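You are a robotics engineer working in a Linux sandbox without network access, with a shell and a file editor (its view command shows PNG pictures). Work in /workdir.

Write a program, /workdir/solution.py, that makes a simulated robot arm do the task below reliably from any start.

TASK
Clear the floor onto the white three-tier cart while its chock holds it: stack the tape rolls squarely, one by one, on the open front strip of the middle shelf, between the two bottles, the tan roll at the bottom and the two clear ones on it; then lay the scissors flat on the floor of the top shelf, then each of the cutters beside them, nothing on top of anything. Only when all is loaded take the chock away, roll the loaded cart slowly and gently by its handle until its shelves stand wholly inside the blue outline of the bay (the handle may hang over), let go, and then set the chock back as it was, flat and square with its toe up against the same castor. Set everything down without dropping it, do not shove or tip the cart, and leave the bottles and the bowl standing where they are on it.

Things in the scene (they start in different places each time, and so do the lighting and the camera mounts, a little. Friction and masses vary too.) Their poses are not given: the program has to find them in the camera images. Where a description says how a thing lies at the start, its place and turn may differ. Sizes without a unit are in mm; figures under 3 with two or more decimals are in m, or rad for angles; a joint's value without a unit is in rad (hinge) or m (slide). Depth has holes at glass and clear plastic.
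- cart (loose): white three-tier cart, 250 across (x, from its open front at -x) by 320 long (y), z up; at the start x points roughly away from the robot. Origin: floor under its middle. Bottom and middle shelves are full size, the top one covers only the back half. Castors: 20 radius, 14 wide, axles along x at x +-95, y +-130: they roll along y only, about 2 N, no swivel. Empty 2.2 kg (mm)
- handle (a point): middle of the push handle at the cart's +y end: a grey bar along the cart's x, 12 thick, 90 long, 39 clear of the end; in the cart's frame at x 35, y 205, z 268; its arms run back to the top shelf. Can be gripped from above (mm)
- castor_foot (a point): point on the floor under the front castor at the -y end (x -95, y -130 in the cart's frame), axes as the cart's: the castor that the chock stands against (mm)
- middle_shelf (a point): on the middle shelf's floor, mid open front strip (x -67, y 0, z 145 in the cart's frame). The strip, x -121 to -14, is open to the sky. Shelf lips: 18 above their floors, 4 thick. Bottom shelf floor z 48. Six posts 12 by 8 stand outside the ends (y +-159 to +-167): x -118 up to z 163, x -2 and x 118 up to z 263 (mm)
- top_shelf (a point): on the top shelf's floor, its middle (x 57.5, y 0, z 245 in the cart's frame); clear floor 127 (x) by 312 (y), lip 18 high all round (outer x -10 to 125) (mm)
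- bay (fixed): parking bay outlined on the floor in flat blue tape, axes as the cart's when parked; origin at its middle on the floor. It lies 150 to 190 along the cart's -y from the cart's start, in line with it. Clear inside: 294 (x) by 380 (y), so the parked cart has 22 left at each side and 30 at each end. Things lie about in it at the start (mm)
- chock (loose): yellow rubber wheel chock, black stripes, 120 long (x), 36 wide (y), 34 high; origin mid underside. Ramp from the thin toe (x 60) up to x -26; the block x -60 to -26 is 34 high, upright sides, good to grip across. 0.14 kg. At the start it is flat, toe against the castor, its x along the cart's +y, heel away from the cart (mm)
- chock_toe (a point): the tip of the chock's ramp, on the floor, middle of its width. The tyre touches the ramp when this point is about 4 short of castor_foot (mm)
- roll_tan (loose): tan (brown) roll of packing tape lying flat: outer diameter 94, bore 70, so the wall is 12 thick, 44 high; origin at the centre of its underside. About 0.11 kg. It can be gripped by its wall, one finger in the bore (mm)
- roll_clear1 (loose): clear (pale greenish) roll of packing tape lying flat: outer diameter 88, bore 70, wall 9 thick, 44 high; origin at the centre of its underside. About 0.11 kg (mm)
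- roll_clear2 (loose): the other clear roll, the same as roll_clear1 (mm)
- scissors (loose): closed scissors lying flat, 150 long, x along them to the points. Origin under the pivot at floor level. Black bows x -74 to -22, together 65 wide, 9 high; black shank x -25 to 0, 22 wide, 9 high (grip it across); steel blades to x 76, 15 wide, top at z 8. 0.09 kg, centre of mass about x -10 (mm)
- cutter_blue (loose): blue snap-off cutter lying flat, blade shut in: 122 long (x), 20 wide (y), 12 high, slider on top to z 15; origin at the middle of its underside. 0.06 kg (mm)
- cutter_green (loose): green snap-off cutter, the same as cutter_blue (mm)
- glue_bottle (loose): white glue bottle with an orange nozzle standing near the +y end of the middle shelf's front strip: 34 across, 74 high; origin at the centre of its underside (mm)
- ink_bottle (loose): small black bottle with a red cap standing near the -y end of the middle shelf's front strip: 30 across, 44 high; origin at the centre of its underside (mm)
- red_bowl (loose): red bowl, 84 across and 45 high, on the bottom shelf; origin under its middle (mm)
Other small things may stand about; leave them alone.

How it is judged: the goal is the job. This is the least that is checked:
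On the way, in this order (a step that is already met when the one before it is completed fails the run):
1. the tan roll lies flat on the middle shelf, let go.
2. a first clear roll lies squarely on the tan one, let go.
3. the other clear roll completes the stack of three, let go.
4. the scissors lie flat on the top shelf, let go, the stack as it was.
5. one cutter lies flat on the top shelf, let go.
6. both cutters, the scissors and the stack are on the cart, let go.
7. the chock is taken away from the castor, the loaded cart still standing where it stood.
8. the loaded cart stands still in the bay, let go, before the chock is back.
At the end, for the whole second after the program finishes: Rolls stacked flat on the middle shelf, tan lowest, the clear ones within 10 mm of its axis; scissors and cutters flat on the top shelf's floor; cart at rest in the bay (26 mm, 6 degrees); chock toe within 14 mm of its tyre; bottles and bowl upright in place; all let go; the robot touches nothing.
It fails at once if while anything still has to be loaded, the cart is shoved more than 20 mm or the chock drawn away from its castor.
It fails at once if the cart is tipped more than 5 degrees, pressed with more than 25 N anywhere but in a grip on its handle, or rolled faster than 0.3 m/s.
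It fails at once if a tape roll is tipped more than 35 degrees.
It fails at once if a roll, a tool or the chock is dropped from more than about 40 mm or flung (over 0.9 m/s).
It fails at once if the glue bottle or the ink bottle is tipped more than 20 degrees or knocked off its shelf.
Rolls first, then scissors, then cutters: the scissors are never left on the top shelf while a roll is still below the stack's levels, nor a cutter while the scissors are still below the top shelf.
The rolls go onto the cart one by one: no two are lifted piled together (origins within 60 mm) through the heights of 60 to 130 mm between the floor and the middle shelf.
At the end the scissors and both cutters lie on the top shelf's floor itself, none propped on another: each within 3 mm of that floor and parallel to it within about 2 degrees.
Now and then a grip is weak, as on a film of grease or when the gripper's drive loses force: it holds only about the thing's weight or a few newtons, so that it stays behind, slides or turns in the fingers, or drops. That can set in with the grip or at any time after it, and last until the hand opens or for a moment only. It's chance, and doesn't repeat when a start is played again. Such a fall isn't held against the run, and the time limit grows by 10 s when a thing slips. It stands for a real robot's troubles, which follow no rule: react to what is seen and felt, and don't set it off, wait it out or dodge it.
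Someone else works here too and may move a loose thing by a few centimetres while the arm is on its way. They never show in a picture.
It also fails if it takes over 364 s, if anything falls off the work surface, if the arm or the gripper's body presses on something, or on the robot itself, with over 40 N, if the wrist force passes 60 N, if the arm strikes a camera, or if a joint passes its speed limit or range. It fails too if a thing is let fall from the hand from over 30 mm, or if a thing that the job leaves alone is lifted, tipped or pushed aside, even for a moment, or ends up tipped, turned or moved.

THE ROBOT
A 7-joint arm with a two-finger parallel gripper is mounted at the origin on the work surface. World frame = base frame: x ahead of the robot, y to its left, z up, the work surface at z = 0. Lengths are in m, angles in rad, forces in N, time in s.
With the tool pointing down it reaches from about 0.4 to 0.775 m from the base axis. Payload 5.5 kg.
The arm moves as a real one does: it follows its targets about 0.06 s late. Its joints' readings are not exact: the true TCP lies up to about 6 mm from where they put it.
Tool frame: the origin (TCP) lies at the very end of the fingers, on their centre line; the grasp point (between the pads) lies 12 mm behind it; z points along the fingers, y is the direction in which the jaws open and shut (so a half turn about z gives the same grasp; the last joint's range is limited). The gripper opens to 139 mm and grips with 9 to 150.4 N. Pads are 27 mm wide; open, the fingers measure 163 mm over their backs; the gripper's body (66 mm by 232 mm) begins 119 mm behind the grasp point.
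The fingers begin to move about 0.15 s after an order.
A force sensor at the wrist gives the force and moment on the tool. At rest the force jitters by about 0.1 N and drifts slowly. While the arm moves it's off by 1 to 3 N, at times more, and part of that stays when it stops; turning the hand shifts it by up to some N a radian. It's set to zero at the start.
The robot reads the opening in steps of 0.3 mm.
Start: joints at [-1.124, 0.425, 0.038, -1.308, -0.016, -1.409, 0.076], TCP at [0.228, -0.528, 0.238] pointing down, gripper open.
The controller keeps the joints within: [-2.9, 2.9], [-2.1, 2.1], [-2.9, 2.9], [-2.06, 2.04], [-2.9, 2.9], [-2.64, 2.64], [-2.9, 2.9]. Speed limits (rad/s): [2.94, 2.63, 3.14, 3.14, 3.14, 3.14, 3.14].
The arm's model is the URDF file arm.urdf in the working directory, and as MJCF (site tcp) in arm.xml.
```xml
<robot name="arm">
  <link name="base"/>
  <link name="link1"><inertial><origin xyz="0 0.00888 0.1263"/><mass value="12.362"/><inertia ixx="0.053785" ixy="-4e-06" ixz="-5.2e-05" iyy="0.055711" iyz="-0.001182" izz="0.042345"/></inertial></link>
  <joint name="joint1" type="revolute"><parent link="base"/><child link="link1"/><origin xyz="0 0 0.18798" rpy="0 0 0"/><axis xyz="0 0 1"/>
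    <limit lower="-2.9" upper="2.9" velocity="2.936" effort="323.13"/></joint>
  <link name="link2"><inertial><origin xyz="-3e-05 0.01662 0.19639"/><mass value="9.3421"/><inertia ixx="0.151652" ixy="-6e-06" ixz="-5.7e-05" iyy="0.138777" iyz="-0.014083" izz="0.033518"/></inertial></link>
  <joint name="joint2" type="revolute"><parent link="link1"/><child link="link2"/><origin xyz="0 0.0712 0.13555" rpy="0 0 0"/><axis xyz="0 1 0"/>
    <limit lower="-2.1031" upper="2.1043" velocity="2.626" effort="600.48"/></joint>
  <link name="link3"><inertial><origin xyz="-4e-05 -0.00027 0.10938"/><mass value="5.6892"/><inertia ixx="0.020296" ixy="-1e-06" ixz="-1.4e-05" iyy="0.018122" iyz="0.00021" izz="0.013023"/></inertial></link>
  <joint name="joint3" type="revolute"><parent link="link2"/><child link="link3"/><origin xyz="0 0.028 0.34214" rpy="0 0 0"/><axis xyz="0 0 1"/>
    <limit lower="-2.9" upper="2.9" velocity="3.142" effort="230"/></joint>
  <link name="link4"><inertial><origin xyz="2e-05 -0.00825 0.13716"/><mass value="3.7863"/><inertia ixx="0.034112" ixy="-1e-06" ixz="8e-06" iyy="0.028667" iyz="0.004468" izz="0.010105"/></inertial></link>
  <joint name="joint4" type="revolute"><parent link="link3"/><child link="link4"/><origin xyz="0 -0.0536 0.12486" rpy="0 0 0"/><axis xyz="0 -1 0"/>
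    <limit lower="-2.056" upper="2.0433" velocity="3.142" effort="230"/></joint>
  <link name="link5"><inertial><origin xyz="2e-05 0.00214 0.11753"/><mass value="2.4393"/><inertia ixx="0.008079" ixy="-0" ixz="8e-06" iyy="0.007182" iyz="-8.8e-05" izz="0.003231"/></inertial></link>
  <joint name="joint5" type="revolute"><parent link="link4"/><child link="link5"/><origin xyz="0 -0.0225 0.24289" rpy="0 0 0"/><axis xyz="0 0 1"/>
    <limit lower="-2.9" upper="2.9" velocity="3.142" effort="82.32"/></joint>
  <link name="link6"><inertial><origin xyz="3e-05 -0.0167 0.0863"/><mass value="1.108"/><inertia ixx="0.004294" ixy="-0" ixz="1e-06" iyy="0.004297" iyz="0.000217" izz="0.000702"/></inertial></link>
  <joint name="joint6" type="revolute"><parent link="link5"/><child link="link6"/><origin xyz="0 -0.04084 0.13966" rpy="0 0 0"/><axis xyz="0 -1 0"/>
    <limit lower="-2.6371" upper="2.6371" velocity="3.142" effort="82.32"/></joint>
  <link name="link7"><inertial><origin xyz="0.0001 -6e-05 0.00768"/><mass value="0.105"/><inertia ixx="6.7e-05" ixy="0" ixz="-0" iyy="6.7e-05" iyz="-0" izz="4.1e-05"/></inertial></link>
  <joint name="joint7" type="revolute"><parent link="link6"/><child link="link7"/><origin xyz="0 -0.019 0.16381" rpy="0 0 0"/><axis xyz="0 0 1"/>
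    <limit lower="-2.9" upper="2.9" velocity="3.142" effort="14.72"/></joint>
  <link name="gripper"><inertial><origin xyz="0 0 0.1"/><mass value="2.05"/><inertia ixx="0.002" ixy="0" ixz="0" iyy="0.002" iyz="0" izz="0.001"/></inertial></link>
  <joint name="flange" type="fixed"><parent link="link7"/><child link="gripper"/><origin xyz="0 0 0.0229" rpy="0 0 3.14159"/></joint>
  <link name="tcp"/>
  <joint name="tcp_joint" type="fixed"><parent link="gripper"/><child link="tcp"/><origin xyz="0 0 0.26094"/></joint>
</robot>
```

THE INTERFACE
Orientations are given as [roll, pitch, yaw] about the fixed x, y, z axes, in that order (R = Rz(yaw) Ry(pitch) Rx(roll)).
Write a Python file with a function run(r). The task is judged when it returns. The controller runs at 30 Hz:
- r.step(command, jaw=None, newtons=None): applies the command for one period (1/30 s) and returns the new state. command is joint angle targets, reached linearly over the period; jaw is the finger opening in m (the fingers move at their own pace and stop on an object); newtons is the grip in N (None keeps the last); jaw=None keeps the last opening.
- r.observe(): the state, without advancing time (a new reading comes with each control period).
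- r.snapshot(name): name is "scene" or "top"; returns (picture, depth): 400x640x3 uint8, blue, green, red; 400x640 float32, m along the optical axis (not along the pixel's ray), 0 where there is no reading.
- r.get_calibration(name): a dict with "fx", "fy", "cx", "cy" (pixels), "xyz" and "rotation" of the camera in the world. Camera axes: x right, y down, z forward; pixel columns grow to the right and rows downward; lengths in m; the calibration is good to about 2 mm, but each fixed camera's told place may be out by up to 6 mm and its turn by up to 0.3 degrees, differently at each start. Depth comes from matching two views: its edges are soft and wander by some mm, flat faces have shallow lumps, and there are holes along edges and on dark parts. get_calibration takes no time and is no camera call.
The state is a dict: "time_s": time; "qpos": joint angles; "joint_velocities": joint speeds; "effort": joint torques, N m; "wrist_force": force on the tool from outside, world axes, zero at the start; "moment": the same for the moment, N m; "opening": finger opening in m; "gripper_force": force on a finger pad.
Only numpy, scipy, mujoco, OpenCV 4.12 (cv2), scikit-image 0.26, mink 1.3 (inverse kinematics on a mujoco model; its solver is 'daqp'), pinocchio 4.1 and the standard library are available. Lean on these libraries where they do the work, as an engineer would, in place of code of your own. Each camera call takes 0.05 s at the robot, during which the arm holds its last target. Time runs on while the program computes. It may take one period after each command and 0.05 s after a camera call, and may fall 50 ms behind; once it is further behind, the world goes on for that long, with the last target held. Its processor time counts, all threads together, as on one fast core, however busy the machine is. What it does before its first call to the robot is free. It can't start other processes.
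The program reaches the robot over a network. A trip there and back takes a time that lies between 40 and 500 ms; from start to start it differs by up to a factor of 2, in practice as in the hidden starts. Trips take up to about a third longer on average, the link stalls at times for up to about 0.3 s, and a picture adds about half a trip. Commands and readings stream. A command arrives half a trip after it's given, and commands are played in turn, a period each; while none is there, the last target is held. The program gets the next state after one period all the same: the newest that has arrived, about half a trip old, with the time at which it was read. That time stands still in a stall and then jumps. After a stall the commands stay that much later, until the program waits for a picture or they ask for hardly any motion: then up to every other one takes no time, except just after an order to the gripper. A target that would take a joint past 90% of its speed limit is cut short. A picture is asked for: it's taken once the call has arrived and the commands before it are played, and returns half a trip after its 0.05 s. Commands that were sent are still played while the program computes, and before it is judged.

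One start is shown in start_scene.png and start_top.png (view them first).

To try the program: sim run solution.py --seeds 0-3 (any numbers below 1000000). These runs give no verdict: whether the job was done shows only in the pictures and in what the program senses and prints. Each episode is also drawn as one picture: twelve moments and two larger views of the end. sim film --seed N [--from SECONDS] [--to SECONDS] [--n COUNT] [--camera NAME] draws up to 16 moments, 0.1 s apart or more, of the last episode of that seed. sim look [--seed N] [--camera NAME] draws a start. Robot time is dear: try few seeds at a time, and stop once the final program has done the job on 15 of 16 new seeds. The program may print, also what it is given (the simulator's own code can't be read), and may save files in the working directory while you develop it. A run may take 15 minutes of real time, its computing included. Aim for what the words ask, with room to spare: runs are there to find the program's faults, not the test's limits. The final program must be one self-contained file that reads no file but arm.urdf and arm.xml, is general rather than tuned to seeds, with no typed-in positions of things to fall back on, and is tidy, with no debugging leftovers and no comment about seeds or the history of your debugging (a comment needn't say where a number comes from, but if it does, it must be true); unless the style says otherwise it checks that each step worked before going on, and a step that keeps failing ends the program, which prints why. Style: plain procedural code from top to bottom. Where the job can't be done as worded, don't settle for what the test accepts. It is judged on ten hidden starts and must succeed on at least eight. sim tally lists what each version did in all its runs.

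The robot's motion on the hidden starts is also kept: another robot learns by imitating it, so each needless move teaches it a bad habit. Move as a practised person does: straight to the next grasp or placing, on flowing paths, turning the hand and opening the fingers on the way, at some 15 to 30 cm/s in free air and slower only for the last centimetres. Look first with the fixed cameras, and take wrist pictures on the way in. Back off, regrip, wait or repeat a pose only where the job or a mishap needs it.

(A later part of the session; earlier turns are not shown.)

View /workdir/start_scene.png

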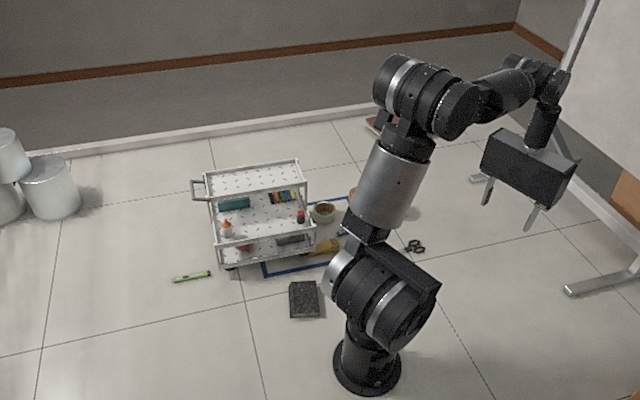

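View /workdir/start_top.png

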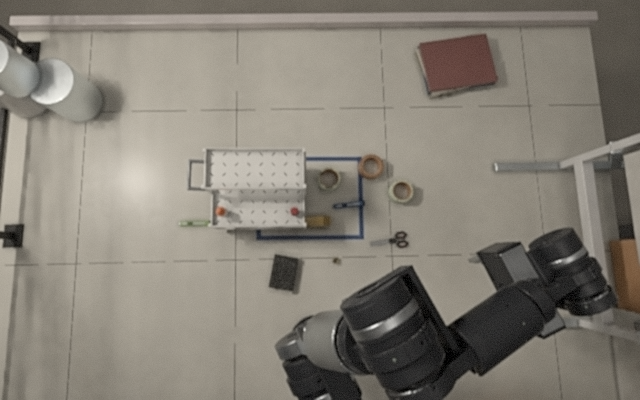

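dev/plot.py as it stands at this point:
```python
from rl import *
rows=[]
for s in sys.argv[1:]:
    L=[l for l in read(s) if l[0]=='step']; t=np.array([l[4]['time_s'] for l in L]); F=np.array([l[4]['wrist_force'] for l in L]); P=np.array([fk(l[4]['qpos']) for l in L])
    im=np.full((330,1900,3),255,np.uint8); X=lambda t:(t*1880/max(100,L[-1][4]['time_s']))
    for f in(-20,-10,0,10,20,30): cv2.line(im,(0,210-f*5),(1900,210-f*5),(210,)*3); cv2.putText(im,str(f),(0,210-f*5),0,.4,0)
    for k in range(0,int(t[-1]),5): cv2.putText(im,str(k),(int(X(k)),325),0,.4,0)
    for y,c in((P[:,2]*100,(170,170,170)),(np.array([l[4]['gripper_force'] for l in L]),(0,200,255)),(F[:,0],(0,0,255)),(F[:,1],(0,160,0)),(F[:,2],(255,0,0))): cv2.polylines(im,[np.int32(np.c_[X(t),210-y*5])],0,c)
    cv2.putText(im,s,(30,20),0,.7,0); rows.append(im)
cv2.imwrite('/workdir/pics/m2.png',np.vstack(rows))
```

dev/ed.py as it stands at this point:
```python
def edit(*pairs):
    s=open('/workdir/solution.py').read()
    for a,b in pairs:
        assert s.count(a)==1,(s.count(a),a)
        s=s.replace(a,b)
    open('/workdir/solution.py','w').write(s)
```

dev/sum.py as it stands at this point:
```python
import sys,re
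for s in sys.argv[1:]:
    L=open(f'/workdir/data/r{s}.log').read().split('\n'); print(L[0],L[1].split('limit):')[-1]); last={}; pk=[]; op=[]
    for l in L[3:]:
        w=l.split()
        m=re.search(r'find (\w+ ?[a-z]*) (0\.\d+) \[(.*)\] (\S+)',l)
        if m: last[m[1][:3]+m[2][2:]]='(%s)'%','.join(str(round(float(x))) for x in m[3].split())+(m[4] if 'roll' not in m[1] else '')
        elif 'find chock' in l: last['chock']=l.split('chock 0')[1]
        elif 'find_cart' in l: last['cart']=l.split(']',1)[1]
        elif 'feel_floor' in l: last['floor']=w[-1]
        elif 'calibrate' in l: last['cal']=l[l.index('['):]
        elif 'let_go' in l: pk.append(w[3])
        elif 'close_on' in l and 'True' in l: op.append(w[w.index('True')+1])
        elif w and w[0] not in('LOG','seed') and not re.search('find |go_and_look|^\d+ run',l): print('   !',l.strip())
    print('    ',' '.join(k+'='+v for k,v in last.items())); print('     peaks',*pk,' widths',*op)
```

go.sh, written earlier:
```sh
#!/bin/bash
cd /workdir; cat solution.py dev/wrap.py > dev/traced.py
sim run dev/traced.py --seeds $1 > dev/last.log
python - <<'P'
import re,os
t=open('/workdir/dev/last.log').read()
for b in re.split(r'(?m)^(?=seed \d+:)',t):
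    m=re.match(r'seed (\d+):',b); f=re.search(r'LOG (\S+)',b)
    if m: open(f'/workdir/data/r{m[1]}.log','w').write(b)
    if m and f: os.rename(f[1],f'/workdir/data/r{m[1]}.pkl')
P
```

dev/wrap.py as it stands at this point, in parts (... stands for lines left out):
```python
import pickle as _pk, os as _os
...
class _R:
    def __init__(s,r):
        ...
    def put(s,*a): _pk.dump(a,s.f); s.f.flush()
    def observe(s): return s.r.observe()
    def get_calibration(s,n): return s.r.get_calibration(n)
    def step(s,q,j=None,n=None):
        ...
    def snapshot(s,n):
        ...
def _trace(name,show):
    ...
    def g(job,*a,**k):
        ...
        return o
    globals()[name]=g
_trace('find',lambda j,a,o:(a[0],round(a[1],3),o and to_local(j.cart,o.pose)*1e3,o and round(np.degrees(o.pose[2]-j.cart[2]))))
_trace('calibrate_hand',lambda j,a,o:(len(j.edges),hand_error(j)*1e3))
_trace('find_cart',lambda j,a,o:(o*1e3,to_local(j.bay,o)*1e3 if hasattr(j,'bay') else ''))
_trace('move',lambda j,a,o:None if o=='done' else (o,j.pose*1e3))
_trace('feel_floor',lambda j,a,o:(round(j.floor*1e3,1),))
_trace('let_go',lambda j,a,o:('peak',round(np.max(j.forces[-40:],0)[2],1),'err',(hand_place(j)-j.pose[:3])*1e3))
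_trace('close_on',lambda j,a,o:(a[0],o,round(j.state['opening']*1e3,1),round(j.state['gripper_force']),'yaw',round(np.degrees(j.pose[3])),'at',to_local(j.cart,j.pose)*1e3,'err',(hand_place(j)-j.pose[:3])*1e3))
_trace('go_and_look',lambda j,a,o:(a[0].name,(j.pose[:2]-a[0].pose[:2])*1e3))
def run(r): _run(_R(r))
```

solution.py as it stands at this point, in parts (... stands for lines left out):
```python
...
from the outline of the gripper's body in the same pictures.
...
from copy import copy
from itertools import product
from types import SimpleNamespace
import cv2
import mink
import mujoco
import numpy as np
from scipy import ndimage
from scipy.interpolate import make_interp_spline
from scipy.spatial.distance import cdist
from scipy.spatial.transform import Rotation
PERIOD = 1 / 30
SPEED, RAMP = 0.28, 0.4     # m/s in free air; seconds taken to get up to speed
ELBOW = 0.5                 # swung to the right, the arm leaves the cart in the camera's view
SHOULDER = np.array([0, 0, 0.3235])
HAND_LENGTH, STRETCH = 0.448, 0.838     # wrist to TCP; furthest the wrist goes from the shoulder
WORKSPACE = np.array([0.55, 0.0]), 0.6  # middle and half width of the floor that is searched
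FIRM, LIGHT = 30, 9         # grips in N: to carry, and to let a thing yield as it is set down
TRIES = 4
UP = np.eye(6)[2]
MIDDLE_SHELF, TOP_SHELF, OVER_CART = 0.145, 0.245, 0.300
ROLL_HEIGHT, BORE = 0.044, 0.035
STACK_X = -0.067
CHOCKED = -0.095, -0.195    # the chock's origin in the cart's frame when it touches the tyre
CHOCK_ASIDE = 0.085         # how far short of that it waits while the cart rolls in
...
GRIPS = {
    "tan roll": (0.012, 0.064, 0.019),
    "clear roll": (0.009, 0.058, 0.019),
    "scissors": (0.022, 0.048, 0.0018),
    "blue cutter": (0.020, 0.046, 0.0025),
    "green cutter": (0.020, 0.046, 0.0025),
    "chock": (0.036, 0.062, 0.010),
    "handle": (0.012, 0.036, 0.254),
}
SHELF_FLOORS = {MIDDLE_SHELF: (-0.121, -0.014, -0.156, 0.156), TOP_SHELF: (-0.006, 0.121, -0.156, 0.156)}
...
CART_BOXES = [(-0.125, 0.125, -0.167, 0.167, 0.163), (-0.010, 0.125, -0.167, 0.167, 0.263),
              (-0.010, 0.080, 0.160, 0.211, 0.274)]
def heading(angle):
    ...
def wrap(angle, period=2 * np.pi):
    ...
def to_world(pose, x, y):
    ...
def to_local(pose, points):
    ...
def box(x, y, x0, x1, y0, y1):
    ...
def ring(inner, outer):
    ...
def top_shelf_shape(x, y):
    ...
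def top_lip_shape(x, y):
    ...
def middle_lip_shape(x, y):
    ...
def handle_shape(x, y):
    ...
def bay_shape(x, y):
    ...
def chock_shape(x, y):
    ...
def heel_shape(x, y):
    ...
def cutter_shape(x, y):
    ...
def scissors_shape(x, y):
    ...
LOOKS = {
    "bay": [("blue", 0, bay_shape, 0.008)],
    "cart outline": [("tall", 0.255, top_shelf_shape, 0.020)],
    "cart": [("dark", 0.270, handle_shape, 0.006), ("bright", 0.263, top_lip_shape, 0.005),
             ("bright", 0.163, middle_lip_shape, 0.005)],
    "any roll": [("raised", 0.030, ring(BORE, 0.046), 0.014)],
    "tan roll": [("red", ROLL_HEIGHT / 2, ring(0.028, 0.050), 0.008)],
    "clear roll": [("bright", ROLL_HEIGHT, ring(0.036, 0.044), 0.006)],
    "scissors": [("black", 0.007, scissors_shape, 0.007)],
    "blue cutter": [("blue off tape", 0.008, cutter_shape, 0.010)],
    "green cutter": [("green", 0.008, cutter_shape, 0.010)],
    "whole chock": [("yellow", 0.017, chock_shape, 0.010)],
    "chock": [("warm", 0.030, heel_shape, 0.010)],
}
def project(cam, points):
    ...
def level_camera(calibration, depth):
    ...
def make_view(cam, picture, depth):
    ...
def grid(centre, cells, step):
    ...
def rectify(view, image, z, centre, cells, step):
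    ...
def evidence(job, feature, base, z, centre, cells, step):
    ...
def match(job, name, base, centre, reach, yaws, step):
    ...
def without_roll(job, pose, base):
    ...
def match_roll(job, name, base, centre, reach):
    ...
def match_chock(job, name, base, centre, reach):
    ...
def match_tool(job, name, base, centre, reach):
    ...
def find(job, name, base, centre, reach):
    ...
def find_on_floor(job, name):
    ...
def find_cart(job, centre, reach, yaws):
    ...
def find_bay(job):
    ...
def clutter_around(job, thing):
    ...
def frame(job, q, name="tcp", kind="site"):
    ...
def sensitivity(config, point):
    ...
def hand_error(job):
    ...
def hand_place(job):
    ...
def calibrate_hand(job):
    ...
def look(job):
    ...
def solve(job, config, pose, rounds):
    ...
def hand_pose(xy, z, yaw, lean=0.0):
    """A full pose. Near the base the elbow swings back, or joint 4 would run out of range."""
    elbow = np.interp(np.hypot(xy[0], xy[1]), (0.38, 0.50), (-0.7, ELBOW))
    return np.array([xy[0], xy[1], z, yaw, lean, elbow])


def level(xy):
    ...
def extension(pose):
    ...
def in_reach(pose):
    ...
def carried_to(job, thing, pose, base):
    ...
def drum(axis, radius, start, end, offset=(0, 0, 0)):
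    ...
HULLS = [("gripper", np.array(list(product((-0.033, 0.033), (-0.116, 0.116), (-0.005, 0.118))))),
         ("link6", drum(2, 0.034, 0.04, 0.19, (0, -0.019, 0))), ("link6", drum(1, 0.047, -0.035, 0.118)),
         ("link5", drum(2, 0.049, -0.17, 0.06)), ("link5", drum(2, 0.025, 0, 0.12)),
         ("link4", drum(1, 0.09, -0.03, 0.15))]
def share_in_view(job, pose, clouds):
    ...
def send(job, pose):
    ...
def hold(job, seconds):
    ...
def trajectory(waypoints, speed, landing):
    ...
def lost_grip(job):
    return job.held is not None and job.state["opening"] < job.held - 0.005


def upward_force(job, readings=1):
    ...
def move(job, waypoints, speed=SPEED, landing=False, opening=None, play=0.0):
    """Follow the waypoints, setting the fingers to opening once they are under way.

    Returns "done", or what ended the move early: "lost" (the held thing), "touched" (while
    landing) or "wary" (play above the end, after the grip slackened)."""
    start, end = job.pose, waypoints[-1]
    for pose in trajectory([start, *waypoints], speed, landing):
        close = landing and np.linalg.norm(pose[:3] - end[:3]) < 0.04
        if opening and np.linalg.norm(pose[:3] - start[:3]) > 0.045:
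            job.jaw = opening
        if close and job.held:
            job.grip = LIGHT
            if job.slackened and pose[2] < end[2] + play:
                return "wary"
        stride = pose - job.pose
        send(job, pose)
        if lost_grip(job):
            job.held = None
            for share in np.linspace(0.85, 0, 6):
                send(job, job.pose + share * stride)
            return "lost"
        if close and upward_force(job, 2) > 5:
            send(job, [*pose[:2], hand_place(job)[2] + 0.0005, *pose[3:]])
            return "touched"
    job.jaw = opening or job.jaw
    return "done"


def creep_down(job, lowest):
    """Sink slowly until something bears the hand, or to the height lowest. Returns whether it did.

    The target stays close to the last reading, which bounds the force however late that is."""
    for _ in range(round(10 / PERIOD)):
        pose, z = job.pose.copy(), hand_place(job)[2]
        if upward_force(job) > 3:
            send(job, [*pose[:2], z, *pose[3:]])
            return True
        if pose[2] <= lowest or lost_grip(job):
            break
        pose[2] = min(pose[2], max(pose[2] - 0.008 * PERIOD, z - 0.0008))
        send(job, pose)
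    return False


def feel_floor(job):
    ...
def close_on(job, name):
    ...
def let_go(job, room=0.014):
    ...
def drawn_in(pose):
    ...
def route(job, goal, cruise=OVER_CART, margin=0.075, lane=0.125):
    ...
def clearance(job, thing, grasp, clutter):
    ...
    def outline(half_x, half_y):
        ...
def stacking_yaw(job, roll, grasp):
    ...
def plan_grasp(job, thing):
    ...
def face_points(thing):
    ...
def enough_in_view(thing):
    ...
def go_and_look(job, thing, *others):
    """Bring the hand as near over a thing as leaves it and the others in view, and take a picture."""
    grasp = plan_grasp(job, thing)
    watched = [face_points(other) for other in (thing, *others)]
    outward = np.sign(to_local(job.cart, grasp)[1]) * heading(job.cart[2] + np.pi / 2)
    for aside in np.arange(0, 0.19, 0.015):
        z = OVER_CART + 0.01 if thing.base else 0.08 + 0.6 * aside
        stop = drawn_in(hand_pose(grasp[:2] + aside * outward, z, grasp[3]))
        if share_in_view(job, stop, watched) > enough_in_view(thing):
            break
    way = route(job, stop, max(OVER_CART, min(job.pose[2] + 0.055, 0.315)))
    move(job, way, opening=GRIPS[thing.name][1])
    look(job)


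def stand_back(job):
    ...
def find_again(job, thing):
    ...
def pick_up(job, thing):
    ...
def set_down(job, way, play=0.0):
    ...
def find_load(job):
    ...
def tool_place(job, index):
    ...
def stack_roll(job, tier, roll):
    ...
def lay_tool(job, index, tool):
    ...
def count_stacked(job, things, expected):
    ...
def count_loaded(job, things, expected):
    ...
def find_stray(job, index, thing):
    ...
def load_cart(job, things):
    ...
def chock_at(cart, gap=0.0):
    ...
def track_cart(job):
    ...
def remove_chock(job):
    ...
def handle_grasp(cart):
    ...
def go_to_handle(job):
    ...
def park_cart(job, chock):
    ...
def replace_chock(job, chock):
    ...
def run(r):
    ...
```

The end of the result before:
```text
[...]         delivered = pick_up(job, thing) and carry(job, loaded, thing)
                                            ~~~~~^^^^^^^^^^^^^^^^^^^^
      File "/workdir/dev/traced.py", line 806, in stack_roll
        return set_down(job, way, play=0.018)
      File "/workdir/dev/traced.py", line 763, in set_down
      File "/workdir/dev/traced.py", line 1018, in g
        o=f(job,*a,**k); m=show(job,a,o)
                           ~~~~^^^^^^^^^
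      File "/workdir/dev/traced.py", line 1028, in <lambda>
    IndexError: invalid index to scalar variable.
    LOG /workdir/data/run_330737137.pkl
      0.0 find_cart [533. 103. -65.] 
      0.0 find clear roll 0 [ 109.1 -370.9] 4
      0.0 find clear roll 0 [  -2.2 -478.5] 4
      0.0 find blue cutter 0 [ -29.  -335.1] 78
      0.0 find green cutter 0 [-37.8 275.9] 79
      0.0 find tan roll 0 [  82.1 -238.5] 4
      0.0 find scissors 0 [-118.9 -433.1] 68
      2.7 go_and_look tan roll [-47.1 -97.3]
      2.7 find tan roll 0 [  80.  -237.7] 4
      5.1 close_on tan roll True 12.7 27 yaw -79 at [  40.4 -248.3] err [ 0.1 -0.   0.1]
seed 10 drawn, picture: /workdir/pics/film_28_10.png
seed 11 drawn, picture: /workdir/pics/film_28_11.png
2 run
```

```bash
cd /workdir/dev; sed -i 's/np.max(j.forces\[-40:\],0)\[2\]/max(j.forces[-40:])/' wrap0.py wrap_inject.py; cp wrap_inject.py wrap.py; ./go.sh 10-11; cp wrap0.py wrap.py; grep -vE "calibrate|let_go" last.log | uniq | cut -c1-110; python plot.py 10 11
```

```text
seed 10: ran (108.74 s, 1.74 s of it while the program computed)
  peaks (forces smoothed over 0.04 s; joint_speed as a share of its limit): {'wrist_N': 24.48, 'joint_speed': 
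  printed:
    LOG /workdir/data/run_360582261.pkl
      0.0 find_cart [534. 132. -57.] 
      0.0 find clear roll 0 [ 100.3 -406.9] 3
      0.0 find clear roll 0 [ 161.1 -296.3] 3
      0.0 find blue cutter 0 [-44.5 288.9] 73
      0.0 find green cutter 0 [  23.8 -311.2] 83
      0.0 find tan roll 0 [  54.3 -529.8] 3
      0.0 find scissors 0 [-130.6 -414.1] 102
      2.4 go_and_look tan roll [-37.6 -34.5]
      2.4 find tan roll 0 [  53.  -524.8] 3
      4.6 close_on tan roll True 13.0 34 yaw -63 at [  17.5 -545.3] err [ 0.1 -0.   0.1]
     12.3 go_and_look clear roll [-42.9 -57.7]
     12.3 find tan roll 0.145 [-62.9  -0.8] 3
     12.3 find clear roll 0 [ 100.3 -406.9] 3
     14.7 close_on clear roll True 9.9 32 yaw 87 at [  60.8 -406.9] err [ 0.1 -0.1  0.1]
      INJECT offset
      INJECT drop clear roll 15.45
     16.4 move lost [ 415.2 -146.8  225.4 1513.8    0.  -264.9]
     18.2 find clear roll 0.189 None None
     18.2 find tan roll 0.145 [-63.    0.2] 3
     18.2 find clear roll 0.189 None None
     18.2 find clear roll 0.145 None None
     18.2 find clear roll 0 None None
     18.2 find clear roll 0 [  17.7 -362.6] 3
    Not loaded: the clear roll.
     19.9 go_and_look clear roll [-44.6 -87.5]
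     19.9 find clear roll 0 [  17.7 -362.6] 3
     22.3 close_on clear roll True 10.3 33 yaw 87 at [ -21.8 -362.6] err [ 0.1 -0.2  0.1]
     28.6 go_and_look clear roll [-44.6 -87.6]
     28.6 find clear roll 0.189 [-62.3   5.3] 3
     28.6 find clear roll 0 [ 160.1 -296.4] 3
     31.0 close_on clear roll True 10.3 29 yaw 87 at [ 120.6 -296.4] err [ 0.1 -0.   0.1]
     38.0 go_and_look scissors [ -2.2 -67.8]
     38.0 find clear roll 0.233 [-62.1   1.3] 3
     38.0 find scissors 0 [-130.6 -414.1] 101
     41.5 feel_floor -1.5
     42.0 close_on scissors True 21.6 30 yaw 98 at [-129. -422.] err [-0.5  0.3 -0.9]
      INJECT drop scissors 44.1083
     44.9 move lost [ 587.6   62.8  256.  1513.8    0.   500. ]
     47.8 find clear roll 0.233 [-62.1   1.3] 3
     47.8 find scissors 0.245 [ 49.  -66.5] 95
     49.7 go_and_look green cutter [ -5.1 -89.8]
     49.7 find green cutter 0 [  23.7 -309.2] 82
     52.0 close_on green cutter True 19.9 30 yaw 78 at [  23.7 -309.2] err [ 0.1 -0.1  0.1]
      INJECT drop green cutter 54.3333
     55.1 move lost [ 621.9  189.1  255.2 1513.8    0.   500. ]
     58.5 find clear roll 0.233 [-62.1   1.3] 3
     58.5 find scissors 0.245 [ 49.  -66.5] 95
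     58.5 find green cutter 0.245 [86.7 59.1] 90
     63.4 go_and_look blue cutter [ 3.3 20. ]
     63.4 find blue cutter 0 [-44.6 290.9] 75
     65.5 close_on blue cutter True 19.9 30 yaw 72 at [-44.6 290.9] err [0.  0.1 0.1]
     68.6 move touched [ 568.   192.2  251.3 1513.8    0.   500. ]
     72.2 go_and_look chock [ -10.2 -177.7]
     72.2 find clear roll 0.233 [-62.1   1.3] 3
     72.2 find scissors 0.245 [ 50.  -67.4] 93
     72.2 find green cutter 0.245 [86.7 59.1] 90
     72.2 find blue cutter 0.245 [32.8 57.1] 92
     72.2 find chock 0 [ -93.6 -201.9] 90
     74.9 close_on chock True 36.4 30 yaw 87 at [ -93.6 -244.9] err [ 0.1 -0.   0.1]
      INJECT drop chock 75.3583
     76.2 move lost [ 412.4 -327.7   26.8 1513.8    0.   381. ]
    The chock is not out of the way.
     77.6 find chock 0 [ -91.9 -302.7] 95
     79.2 go_and_look chock [  -3.7 -132.8]
     79.2 find chock 0 [ -91.9 -302.7] 95
     81.6 close_on chock True 36.4 29 yaw 92 at [ -88.  -345.6] err [ 0.  -0.2  0.1]
     87.4 find_cart [535. 132. -50.] [  1.6 185.1]
     87.4 find chock 0 [ -95.5 -467.1] 92
     89.8 close_on handle True 11.7 15 yaw -3 at [ 32. 205.] err [ 0. -0. -0.]
     96.6 go_and_look chock [ -2.9 -72.9]
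     96.6 find_cart [523.5 -52.8 -61. ] [ 0.6 -0.1]
     96.6 find chock 0 [ -93.6 -280.8] 92
     99.1 close_on chock True 36.0 30 yaw 88 at [ -92.3 -323.8] err [-0.   0.  -0.2]
      INJECT drop chock 99.5083
    100.3 move touched [ 415.  -286.5   12.1 1513.8    0.   500. ]
    102.0 go_and_look chock [  -5.9 -102.8]
    102.0 find chock 0 [ -92.1 -209.9] 90
    102.0 find_cart [524.5 -51.8 -61. ] [1.6 1. ]
    The chock is not square against the castor.
    104.5 close_on chock True 36.0 30 yaw 87 at [ -93.1 -253.9] err [ 0.  -0.1  0.1]
    106.9 go_and_look chock [ -5.  -87.9]
    106.9 find chock 0 [ -93.  -194.9] 90
    106.9 find_cart [523.5 -51.8 -61. ] [0.6 0.9]
    The cart is loaded, parked and chocked.
seed 11: stopped at 68.50 s: the force at the wrist passed 60 N (68.5 s, 0.78 s of it while the program comput
  peaks (forces smoothed over 0.04 s; joint_speed as a share of its limit): {'wrist_N': 60.33, 'joint_speed': 
  printed:
    LOG /workdir/data/run_330737137.pkl
      0.0 find_cart [533. 103. -65.] 
      0.0 find clear roll 0 [ 109.1 -370.9] 4
      0.0 find clear roll 0 [  -2.2 -478.5] 4
      0.0 find blue cutter 0 [ -29.  -335.1] 78
      0.0 find green cutter 0 [-37.8 275.9] 79
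      0.0 find tan roll 0 [  82.1 -238.5] 4
      0.0 find scissors 0 [-118.9 -433.1] 68
      2.7 go_and_look tan roll [-47.  -97.2]
      2.7 find tan roll 0 [  80.  -237.7] 4
      5.1 close_on tan roll True 12.7 28 yaw -79 at [  40.4 -248.3] err [ 0.1 -0.1  0.1]
     12.7 go_and_look clear roll [-41.7 -26.8]
     12.7 find tan roll 0.145 [-65.    0.1] 4
     12.7 find clear roll 0 [  -2.3 -476.5] 4
     14.8 close_on clear roll True 9.6 30 yaw 86 at [ -41.8 -476.5] err [ 0.1 -0.1  0.1]
      INJECT offset
      INJECT drop clear roll 15.5583
     16.3 move lost [ 401.5 -201.2  212.2 1495.8    0.  -157.4]
     18.0 find clear roll 0.189 None None
     18.0 find tan roll 0.145 [-65.    0.1] 4
     18.0 find clear roll 0.189 None None
     18.0 find clear roll 0.145 None None
     18.0 find clear roll 0 None None
     18.0 find clear roll 0 [ -56.2 -400.3] 4
    Not loaded: the clear roll.
     19.3 go_and_look clear roll [-43.9 -56.8]
     19.3 find clear roll 0 [ -57.2 -399.4] 4
     21.6 close_on clear roll True 11.0 26 yaw 86 at [ -96.7 -399.4] err [ 0.2 -0.1  0.1]
     27.9 go_and_look clear roll [-43.9 -56.8]
     27.9 find clear roll 0.189 [-64.4   5.2] 4
     27.9 find clear roll 0 [ 109.9 -368.8] 4
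     30.1 close_on clear roll True 10.3 33 yaw 86 at [  70.4 -368.8] err [ 0.1 -0.1  0.1]
     36.7 go_and_look scissors [ -8.1 -67.1]
     36.7 find clear roll 0.233 [-65.1   1.1] 4
     36.7 find scissors 0 [-122.1 -430.4] 79
     39.9 feel_floor -1.5
     40.4 close_on scissors True 21.6 30 yaw 75 at [-123.6 -438.2] err [-0.5  0.4 -0.9]
      INJECT drop scissors 42.4417
     43.2 move lost [ 585.4   32.9  258.  1495.8    0.   500. ]
     45.9 find clear roll 0.233 [-65.1   1.1] 4
     45.9 find scissors 0.245 [ 56.3 -69.1] 76
     45.9 find scissors 0.245 [ 56.3 -69. ] 76
    Not loaded: the scissors.
     48.4 go_and_look scissors [ -14.9 -172.1]
     48.4 find scissors 0.245 [ 55.4 -70. ] 76
     50.8 close_on scissors True 21.6 30 yaw 72 at [ 53.4 -77.8] err [0.1 0.  0. ]
     54.9 go_and_look blue cutter [ -5.6 -74.8]
     54.9 find clear roll 0.233 [-65.1   1.1] 4
     54.9 find scissors 0.245 [ 59.5 -57.9] 89
     54.9 find blue cutter 0 [ -27. -335.] 78
     57.2 close_on blue cutter True 19.9 30 yaw 73 at [ -27. -335.] err [ 0.  -0.2  0.1]
     63.3 go_and_look green cutter [ 1.8 21. ]
     63.3 find clear roll 0.233 [-65.2   2.1] 4
     63.3 find scissors 0.245 [ 59.5 -57.9] 89
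     63.3 find blue cutter 0.245 [85.3 64.1] 91
     63.3 find green cutter 0 [-37.6 273. ] 79
     65.5 close_on green cutter True 19.9 30 yaw 75 at [-35.7 282.8] err [0.1 0.1 0.1]
      INJECT drop green cutter 67.425
     68.3 move lost [ 568.8  172.5  252.7 1495.8    0.   500. ]
seed 10 drawn, picture: /workdir/pics/film_30_10.png
seed 11 drawn, picture: /workdir/pics/film_30_11.png
2 run
```

```bash
cd /workdir/dev; python rl.py log 11 67.6 68.6; python rl.py log 10 68.2 70.3 3;python rl.py log 10 15.4 16.5 2
```

View /workdir/pics/m2.png

```text
67.62 [566.4 179.9 289.3] [544.7 231.2 300.1] [0.5 2.3 1.3] 32 30 19.9 29.9
67.66 [567.9 176.4 286.4] [548.3 222.7 300.1] [1.6 2.  0.1] 0.0 9 19.9 29.9
67.69 [569.  173.8 283. ] [551.8 214.5 300.1] [1.  2.1 0.2] 0.0 9 19.9 29.9
67.72 [569.7 172.1 279.5] [554.4 208.5 300. ] [0.3 0.7 0.5] 0.0 9 19.9 29.9
67.76 [570.  171.3 276.1] [558.3 199.4 299.2] [ 0.6 -0.2  0.5] 0.0 9 19.9 29.9
67.79 [570.1 171.2 272.8] [561.1 192.8 298.1] [ 0.5 -0.2  1. ] 0.0 9 20.2 4.1
67.83 [570.1 171.2 269.9] [563.6 187.  296.5] [ 1.1 -0.5  2. ] 0.0 9 24.4 0.0
67.86 [570.1 171.2 267.2] [565.8 181.9 294.3] [ 1.1 -0.2  1.9] 0.0 9 28.1 0.0
67.88 [570.1 171.2 264.8] [567.2 178.7 292.4] [1.8 0.  1. ] 0.0 9 29.8 0.0
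67.92 [570.1 171.2 262.7] [569.1 174.4 288.3] [2.3 0.5 1. ] 0.0 9 31.2 0.0
67.96 [570.1 171.2 260.7] [570.1 172.  284.5] [2.7 0.4 0.6] 0.0 9 31.6 0.0
67.99 [570.1 171.2 258.9] [570.5 170.5 280.4] [1.6 1.2 0.1] 0.0 9 31.2 0.0
68.03 [570.1 171.2 257.3] [570.5 170.  276.4] [ 1.7  0.5 -0.6] 0.0 9 27.1 0.0
68.06 [570.1 171.2 255.9] [570.2 170.1 272.7] [ 1.2  1.7 -0.1] 0.0 9 20.2 0.0
68.08 [570.1 171.2 254.5] [569.9 170.4 270.1] [ 0.7  2.3 -0.2] 0.0 9 13.7 0.0
68.12 [570.1 171.2 253.4] [569.6 170.9 266.5] [ 1.1  2.2 -0.3] 0.0 9 5.8 0.0
68.15 [570.1 171.2 252.5] [569.5 171.1 264.7] [ 0.2  2.1 -0.6] 0.0 9 3.4 0.0
68.18 [570.1 171.2 251.9] [569.5 171.3 262.5] [ 0.8  1.9 -0.4] 0.0 9 1.7 0.0
68.22 [570.1 171.2 251.4] [569.6 171.5 260.6] [ 0.7  1.5 -0.1] 0.0 9 0.7 0.0
68.26 [570.1 171.2 251.2] [569.6 171.8 258.5] [0.8 1.8 0.2] 0.0 9 0.3 0.0
68.28 [570.1 171.2 251.2] [569.6 171.9 257.3] [1.2 1.9 0.4] 0.0 9 0.3 0.0
68.32 [570.1 171.2 251.5] [569.7 172.  255.9] [0.9 2.3 0. ] 0.0 9 0.3 0.0
68.35 [570.1 171.2 252.1] [569.7 172.1 254.7] [0.7 2.7 2.8] 0.0 9 0.3 2.3
68.39 [570.1 171.2 253.2] [570.  172.2 254.3] [-8.8  4.2 51.4] 0.0 9 0.3 26.0
68.42 [570.1 171.2 255. ] [570.1 172.2 254.2] [-11.1   2.7  54.5] 0.0 9 0.3 27.0
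68.22 [563.9 197.  253.2] [563.3 197.6 261.2] [ 2.  -0.9 -1. ] 0.0 9 19.9 9.0
68.32 [563.9 197.  250.3] [563.3 198.2 256.3] [ 1.7 -1.6 -0.1] 0.0 9 19.9 9.0
68.42 [563.9 197.  248.5] [563.4 198.3 252.7] [ 2.  -0.9  1.5] 0.0 9 19.9 9.0
68.52 [563.9 197.  247.4] [563.7 198.  250.1] [ 2.3 -0.8  1.8] 0.0 9 19.9 9.0
68.62 [563.9 197.  249.8] [564.  197.8 249.1] [-1.1  0.2 16.8] 0.0 9 19.9 9.1
68.71 [563.9 197.  249.8] [564.3 197.8 248.6] [ 0.2  0.2 17. ] 0.0 9 19.9 9.1
68.82 [563.9 197.  249.8] [564.3 197.5 249.3] [ 2.  -1.2  0.9] 0.0 9 19.9 9.0
68.91 [563.9 197.  249. ] [564.1 197.3 249.5] [ 2.4 -1.3 -0. ] 0.0 9 19.9 9.0
69.02 [563.9 197.  248.7] [563.9 197.2 249.5] [ 2.  -1.  -0.3] 0.0 9 19.9 9.0
69.12 [563.9 197.  248.6] [563.9 197.  249.3] [ 2.2 -0.7 -0.4] 0.0 9 19.9 9.0
69.22 [563.9 197.  248.1] [563.7 196.8 248.9] [ 1.9 -1.1 -0.1] 0.0 9 19.9 9.0
69.32 [563.9 197.  248. ] [563.9 196.9 248.8] [ 1.6 -1.3  1.9] 0.0 9 19.9 9.0
69.42 [563.9 197.  248.7] [563.9 196.9 248.5] [ 0.1 -1.6 10.5] 34 9 19.9 9.0
69.52 [563.9 197.  248.7] [564.  196.9 248.5] [ 0.3 -1.6 10.8] 34 9 19.9 9.0
69.62 [563.9 197.  248.7] [564.  196.9 248.5] [ 0.2 -1.6 10.8] 34 9 19.9 9.0
69.72 [563.9 197.  248.7] [564.  196.9 248.5] [ 2.8 -1.2  1.3] 34 9 26.1 0.0
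69.82 [563.9 197.  250.7] [564.  196.9 248.5] [ 2.3 -1.4  0.3] 34 9 32.9 0.0
69.92 [563.9 197.  258.7] [564.  197.  248.5] [ 2.  -1.1 -0.3] 34 9 33.6 0.0
70.02 [563.9 197.  273.4] [563.6 196.5 250.6] [ 1.8 -1.2 -1. ] 34 9 34.0 0.0
70.12 [562.8 193.8 288. ] [563.5 195.7 259. ] [ 2.1 -1.3 -2.4] 34 9 34.0 0.0
70.22 [558.3 180.9 297.9] [564.  195.7 274.8] [ 2.2 -1.9  1.4] 62 9 34.0 0.0
15.43 [ 538.9 -247.5  124.2] [ 567.4 -272.7   74.9] [ 3.9 -1.5  0.3] 0.0 30 9.9 32.5
15.49 [ 528.6 -238.9  132.5] [ 563.6 -270.    89.9] [ 3.6 -1.8 -0.3] 21 30 9.9 32.5
15.56 [ 518.3 -230.3  140.7] [ 556.6 -264.8  103.8] [ 3.7 -1.8 -0.9] 21 30 9.9 32.5
15.62 [ 508.  -221.7  149. ] [ 548.1 -257.9  116.5] [ 2.1 -2.4  0.3] 21 30 9.9 32.5
15.69 [ 497.8 -213.2  157.2] [ 538.4 -249.5  127. ] [ 0.8 -2.4  1.2] 0.0 30 9.9 32.5
15.76 [ 487.5 -204.6  165.4] [ 528.  -240.4  135.8] [ 2.  -1.6 -0.1] 0.0 30 9.9 32.5
15.82 [ 477.2 -196.   173.7] [ 518.9 -232.4  142.9] [ 2.5 -1.4 -1.6] 0.0 30 9.9 32.5
15.89 [ 466.9 -187.4  181.9] [ 507.4 -222.5  151.9] [ 2.2 -1.2 -0.3] 0.0 30 17.8 0.0
15.96 [ 456.6 -178.8  190.2] [ 497.1 -213.8  160. ] [ 2.1 -0.9  0.1] 0.0 30 20.2 0.0
16.02 [ 446.3 -170.3  198.4] [ 486.8 -205.2  168.2] [ 3.  -1.1  0.6] 0.0 30 20.6 0.0
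16.09 [ 436.  -161.7  206.6] [ 476.5 -196.6  176.4] [ 2.5 -1.9  0.3] 0.0 30 9.3 0.0
16.15 [ 425.7 -153.1  214.9] [ 467.5 -189.   183.5] [ 3.1 -1.4  0.3] 0.0 30 2.7 0.0
16.23 [ 417.8 -146.5  221.2] [ 455.9 -179.3  192.8] [ 2.6 -1.7  0.8] 0.0 30 0.7 0.0
16.29 [ 413.4 -142.9  224.7] [ 445.6 -170.7  201. ] [ 2.5 -0.8 -0.2] 0.0 30 0.3 0.0
16.36 [ 412.6 -142.2  225.4] [ 435.3 -162.1  209.2] [ 1.4 -1.3  0.6] 0.0 30 0.3 0.0
16.43 [ 412.4 -142.9  225.4] [ 425.3 -153.7  217.3] [ 1.  -0.   0.3] 0.0 30 0.3 0.0
16.49 [ 411.9 -145.6  225.3] [ 418.  -146.6  224.2] [0.3 0.2 1.3] 0.0 30 0.3 0.0
```

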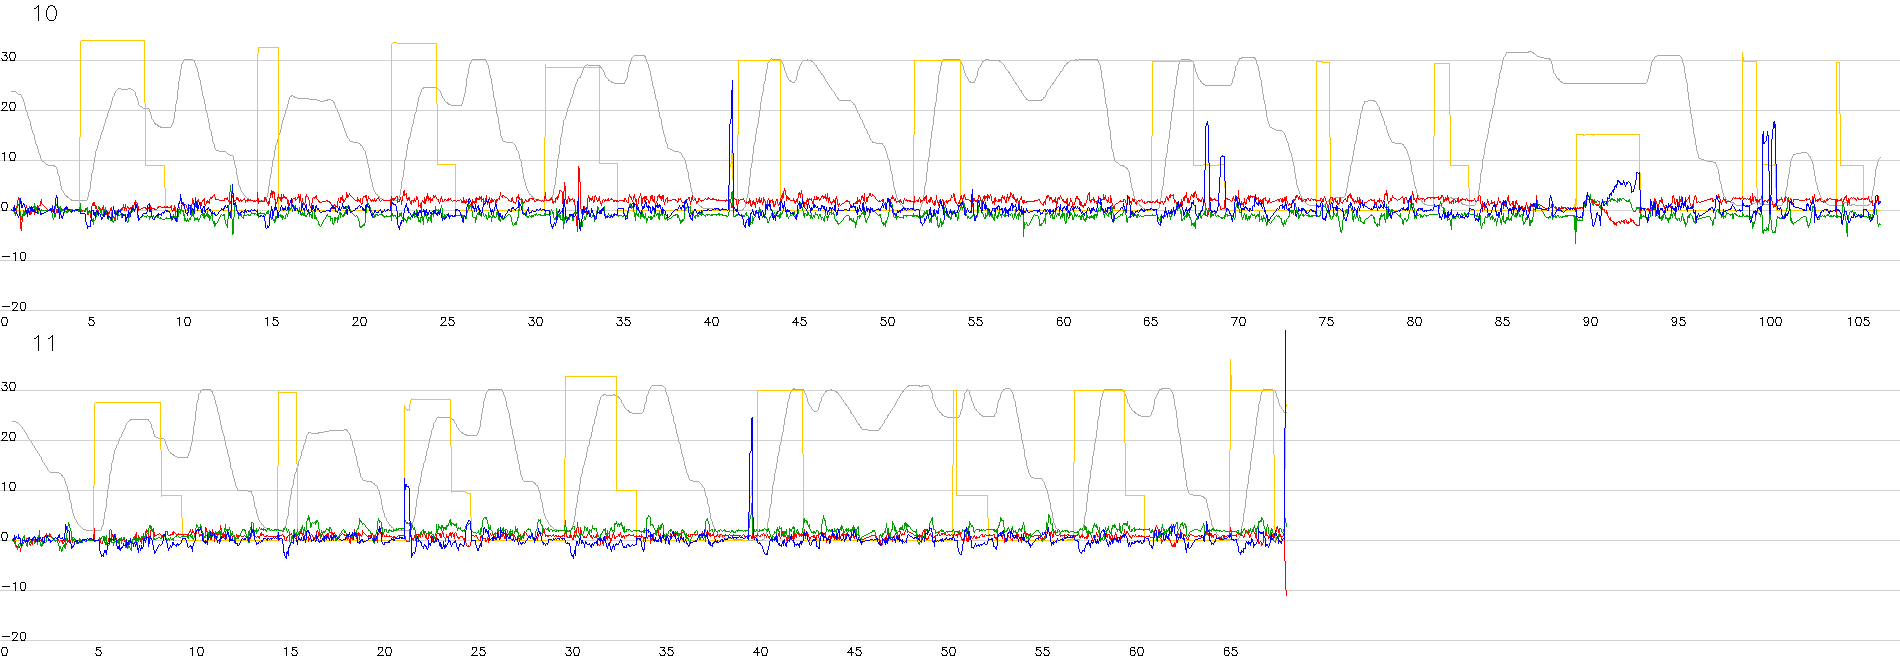

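```bash
cd /workdir/dev; python - <<'E'
from ed import edit
edit(('''    return job.held is not None and job.state["opening"] < job.held - 0.005
''','''    return job.held is not None and (job.state["opening"] < job.held - 0.005 or job.state["gripper_force"] < 0.3)


def pull_up(job, stride):
    """Brake from a stride a period, going no lower: the fingers must not land on a fallen thing."""
    lowest = hand_place(job)[2]
    stride[2] = max(stride[2], 0)
    for share in np.linspace(0.85, 0, 6):
        send(job, job.pose + share * stride + UP * np.clip(lowest - job.pose[2], 0, 0.004))
    hold(job, 0.1)
'''),
('''    for pose in trajectory([start, *waypoints], speed, landing):
''','''    poses = trajectory([start, *waypoints], speed, landing)
    for count, pose in enumerate(poses):
'''),
('''            job.held = None
            for share in np.linspace(0.85, 0, 6):
                send(job, job.pose + share * stride)
            return "lost"
''','''            pull_up(job, stride)
            if not lost_grip(job):
                return move(job, [*poses[count + 4::4], end], speed, landing, opening, play)
            job.held = None
            return "lost"
'''),
('''    """A full pose. Near the base the elbow swings back, or joint 4 would run out of range."""
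    elbow = np.interp(np.hypot(xy[0], xy[1]), (0.38, 0.50), (-0.7, ELBOW))
''','''    """A full pose. Low and near the base the elbow swings back, or joint 4 would run out of range."""
    elbow = np.interp(np.hypot(xy[0], xy[1]) + np.clip(z - 0.1, 0, 0.12), (0.38, 0.50), (-0.7, ELBOW))
'''),
("    way = route(job, stop, max(OVER_CART, min(job.pose[2] + 0.055, 0.315)))\n    move(job, way, opening","    cruise = np.clip(job.pose[2] + 0.055, OVER_CART, OVER_CART + 0.015)\n    move(job, route(job, stop, cruise), opening"),
("        if upward_force(job) > 3:","        if upward_force(job) > 3:"))
E
sed -i "s/^S.find_chock=.*/_f=S.find; S.find=lambda j,n,b,c,r:NS(name=n,pose=c.copy(),base=0,score=1) if n=='chock' else _f(j,n,b,c,r)/; s/(9.7,)/(6.,)/" dry2.py; python dry2.py | grep -v "^The cart is loaded"; ./go.sh 11-14; python sum.py 11 12 13 14 2>/dev/null; python plot.py 11 12 13 14
```

View /workdir/pics/m2.png

```text
0 T 65.3 ik 0.02 v [1.12 0.58 0.93 0.95 0.32 0.73 1.15] q4 -2.01 -0.66 q7 -1.88 0.84
   {}
1 T 68.5 ik 0.01 v [1.21 0.57 1.2  0.76 0.44 0.71 1.13] q4 -2.0 -0.84 q7 -2.5 1.17
   {}
2 T 65.9 ik 0.01 v [1.19 0.62 0.93 0.76 0.41 0.71 1.15] q4 -2.02 -0.85 q7 -2.0 0.94
   {}
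3 T 66.8 ik 0.01 v [1.16 0.58 1.08 0.65 0.4  0.72 1.18] q4 -2.01 -0.96 q7 -2.04 1.1
   {}
4 T 66.1 ik 0.01 v [1.2  0.62 1.01 0.94 0.45 0.72 1.15] q4 -1.99 -0.68 q7 -2.05 0.85
   {}
5 T 65.5 ik 0.0 v [1.18 0.6  1.13 0.68 0.34 0.73 1.19] q4 -1.99 -0.88 q7 -2.2 1.15
   {}
6 T 65.7 ik 0.0 v [0.97 0.54 0.81 0.89 0.32 0.72 1.14] q4 -2.0 -0.64 q7 -2.03 1.0
   {('clear roll', 'obj', True): (-0.7, 1)}
7 T 67.4 ik 0.0 v [1.26 0.61 1.02 0.92 0.57 0.71 1.16] q4 -2.0 -0.72 q7 -1.96 1.03
   {}
8 T 65.5 ik 0.01 v [1.18 0.57 0.94 0.66 0.41 0.71 1.21] q4 -2.01 -0.95 q7 -2.0 0.78
   {}
9 T 65.8 ik 0.02 v [0.63 0.55 0.26 0.76 0.34 0.7  1.31] q4 -2.01 -0.75 q7 -2.0 1.45
   {}
10 T 66.0 ik 0.01 v [1.17 0.62 0.9  0.72 0.41 0.71 1.18] q4 -2.01 -0.89 q7 -2.21 0.81
   {}
11 T 65.6 ik 0.0 v [1.22 0.59 1.01 0.67 0.45 0.71 1.28] q4 -2.01 -0.95 q7 -1.97 1.47
   {}
seed 11: ran (83.07 s, 1.42 s of it while the program computed)  {'wrist_N': 24.13, 'joint_speed': 0.43}
   ! 15.4 move lost [ 452.3 -359.8  103.6 1495.8    0.   500. ]
   ! Not loaded: the clear roll.
   ! The cart is loaded, parked and chocked.
     cal=[0.  0.8 1.5] cart= [-0.5  0.1] tan145=(-65,0) cle189=(-64,2) cle233=(-64,1) floor=-1.5 sci245=(60,-58)89 blu245=(85,63)89 gre245=(31,63)89 chock= [ -94.  -194.9] 90
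     peaks 0.8 0.6 0.1 0.6 1.1 1.0 0.4 8.3 0.6  widths 12.7 9.6 8.9 10.3 21.6 19.9 19.9 36.0 11.7 36.0
seed 12: ran (80.45 s, 1.48 s of it while the program computed)  {'wrist_N': 19.8, 'joint_speed': 0.36}
   ! The cart is loaded, parked and chocked.
     cal=[-2.2  0.2  1.7] cart= [0.8 3. ] tan145=(-64,2) cle189=(-63,2) cle233=(-62,4) floor=-1.7 sci245=(58,-58)90 gre245=(84,56)91 blu245=(31,61)91 chock= [ -93.2 -191.9] 90
     peaks 0.5 0.5 1.0 0.7 1.0 1.4 0.3 22.0 0.7  widths 13.4 9.6 10.3 21.6 19.9 19.9 36.0 11.7 36.0
seed 13: ran (82.73 s, 1.52 s of it while the program computed)  {'wrist_N': 24.42, 'joint_speed': 0.4}; upsets: ['roll_tan was moved 32 mm at 1.4 s']
   ! The cart is loaded, parked and chocked.
     cal=[1.1 2.3 1.6] cart= [0.6 5. ] tan145=(-64,1) cle189=(-63,3) cle233=(-62,4) floor=-1.6 sci245=(58,58)269 blu245=(86,-60)89 gre245=(32,-63)90 chock= [ -92.2 -189.9] 90
     peaks 0.5 0.4 0.5 0.7 1.3 1.8 1.3 8.2 0.6  widths 12.3 9.3 10.3 21.6 19.9 19.9 36.4 11.7 36.0
seed 14: ran (81.01 s, 1.43 s of it while the program computed)  {'wrist_N': 22.41, 'joint_speed': 0.35}
   ! The cart is loaded, parked and chocked.
     cal=[-0.   6.7  1.5] cart= [0.2 3. ] tan145=(-65,1) cle189=(-65,2) cle233=(-64,3) floor=-1.5 sci245=(58,-58)90 gre245=(84,65)90 blu245=(31,60)92 chock= [ -92.9 -194.1] 90
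     peaks 0.4 0.5 0.0 1.0 1.9 1.1 0.2 6.6 -0.1  widths 12.0 8.9 10.3 21.6 19.9 19.9 36.0 11.7 36.0
```

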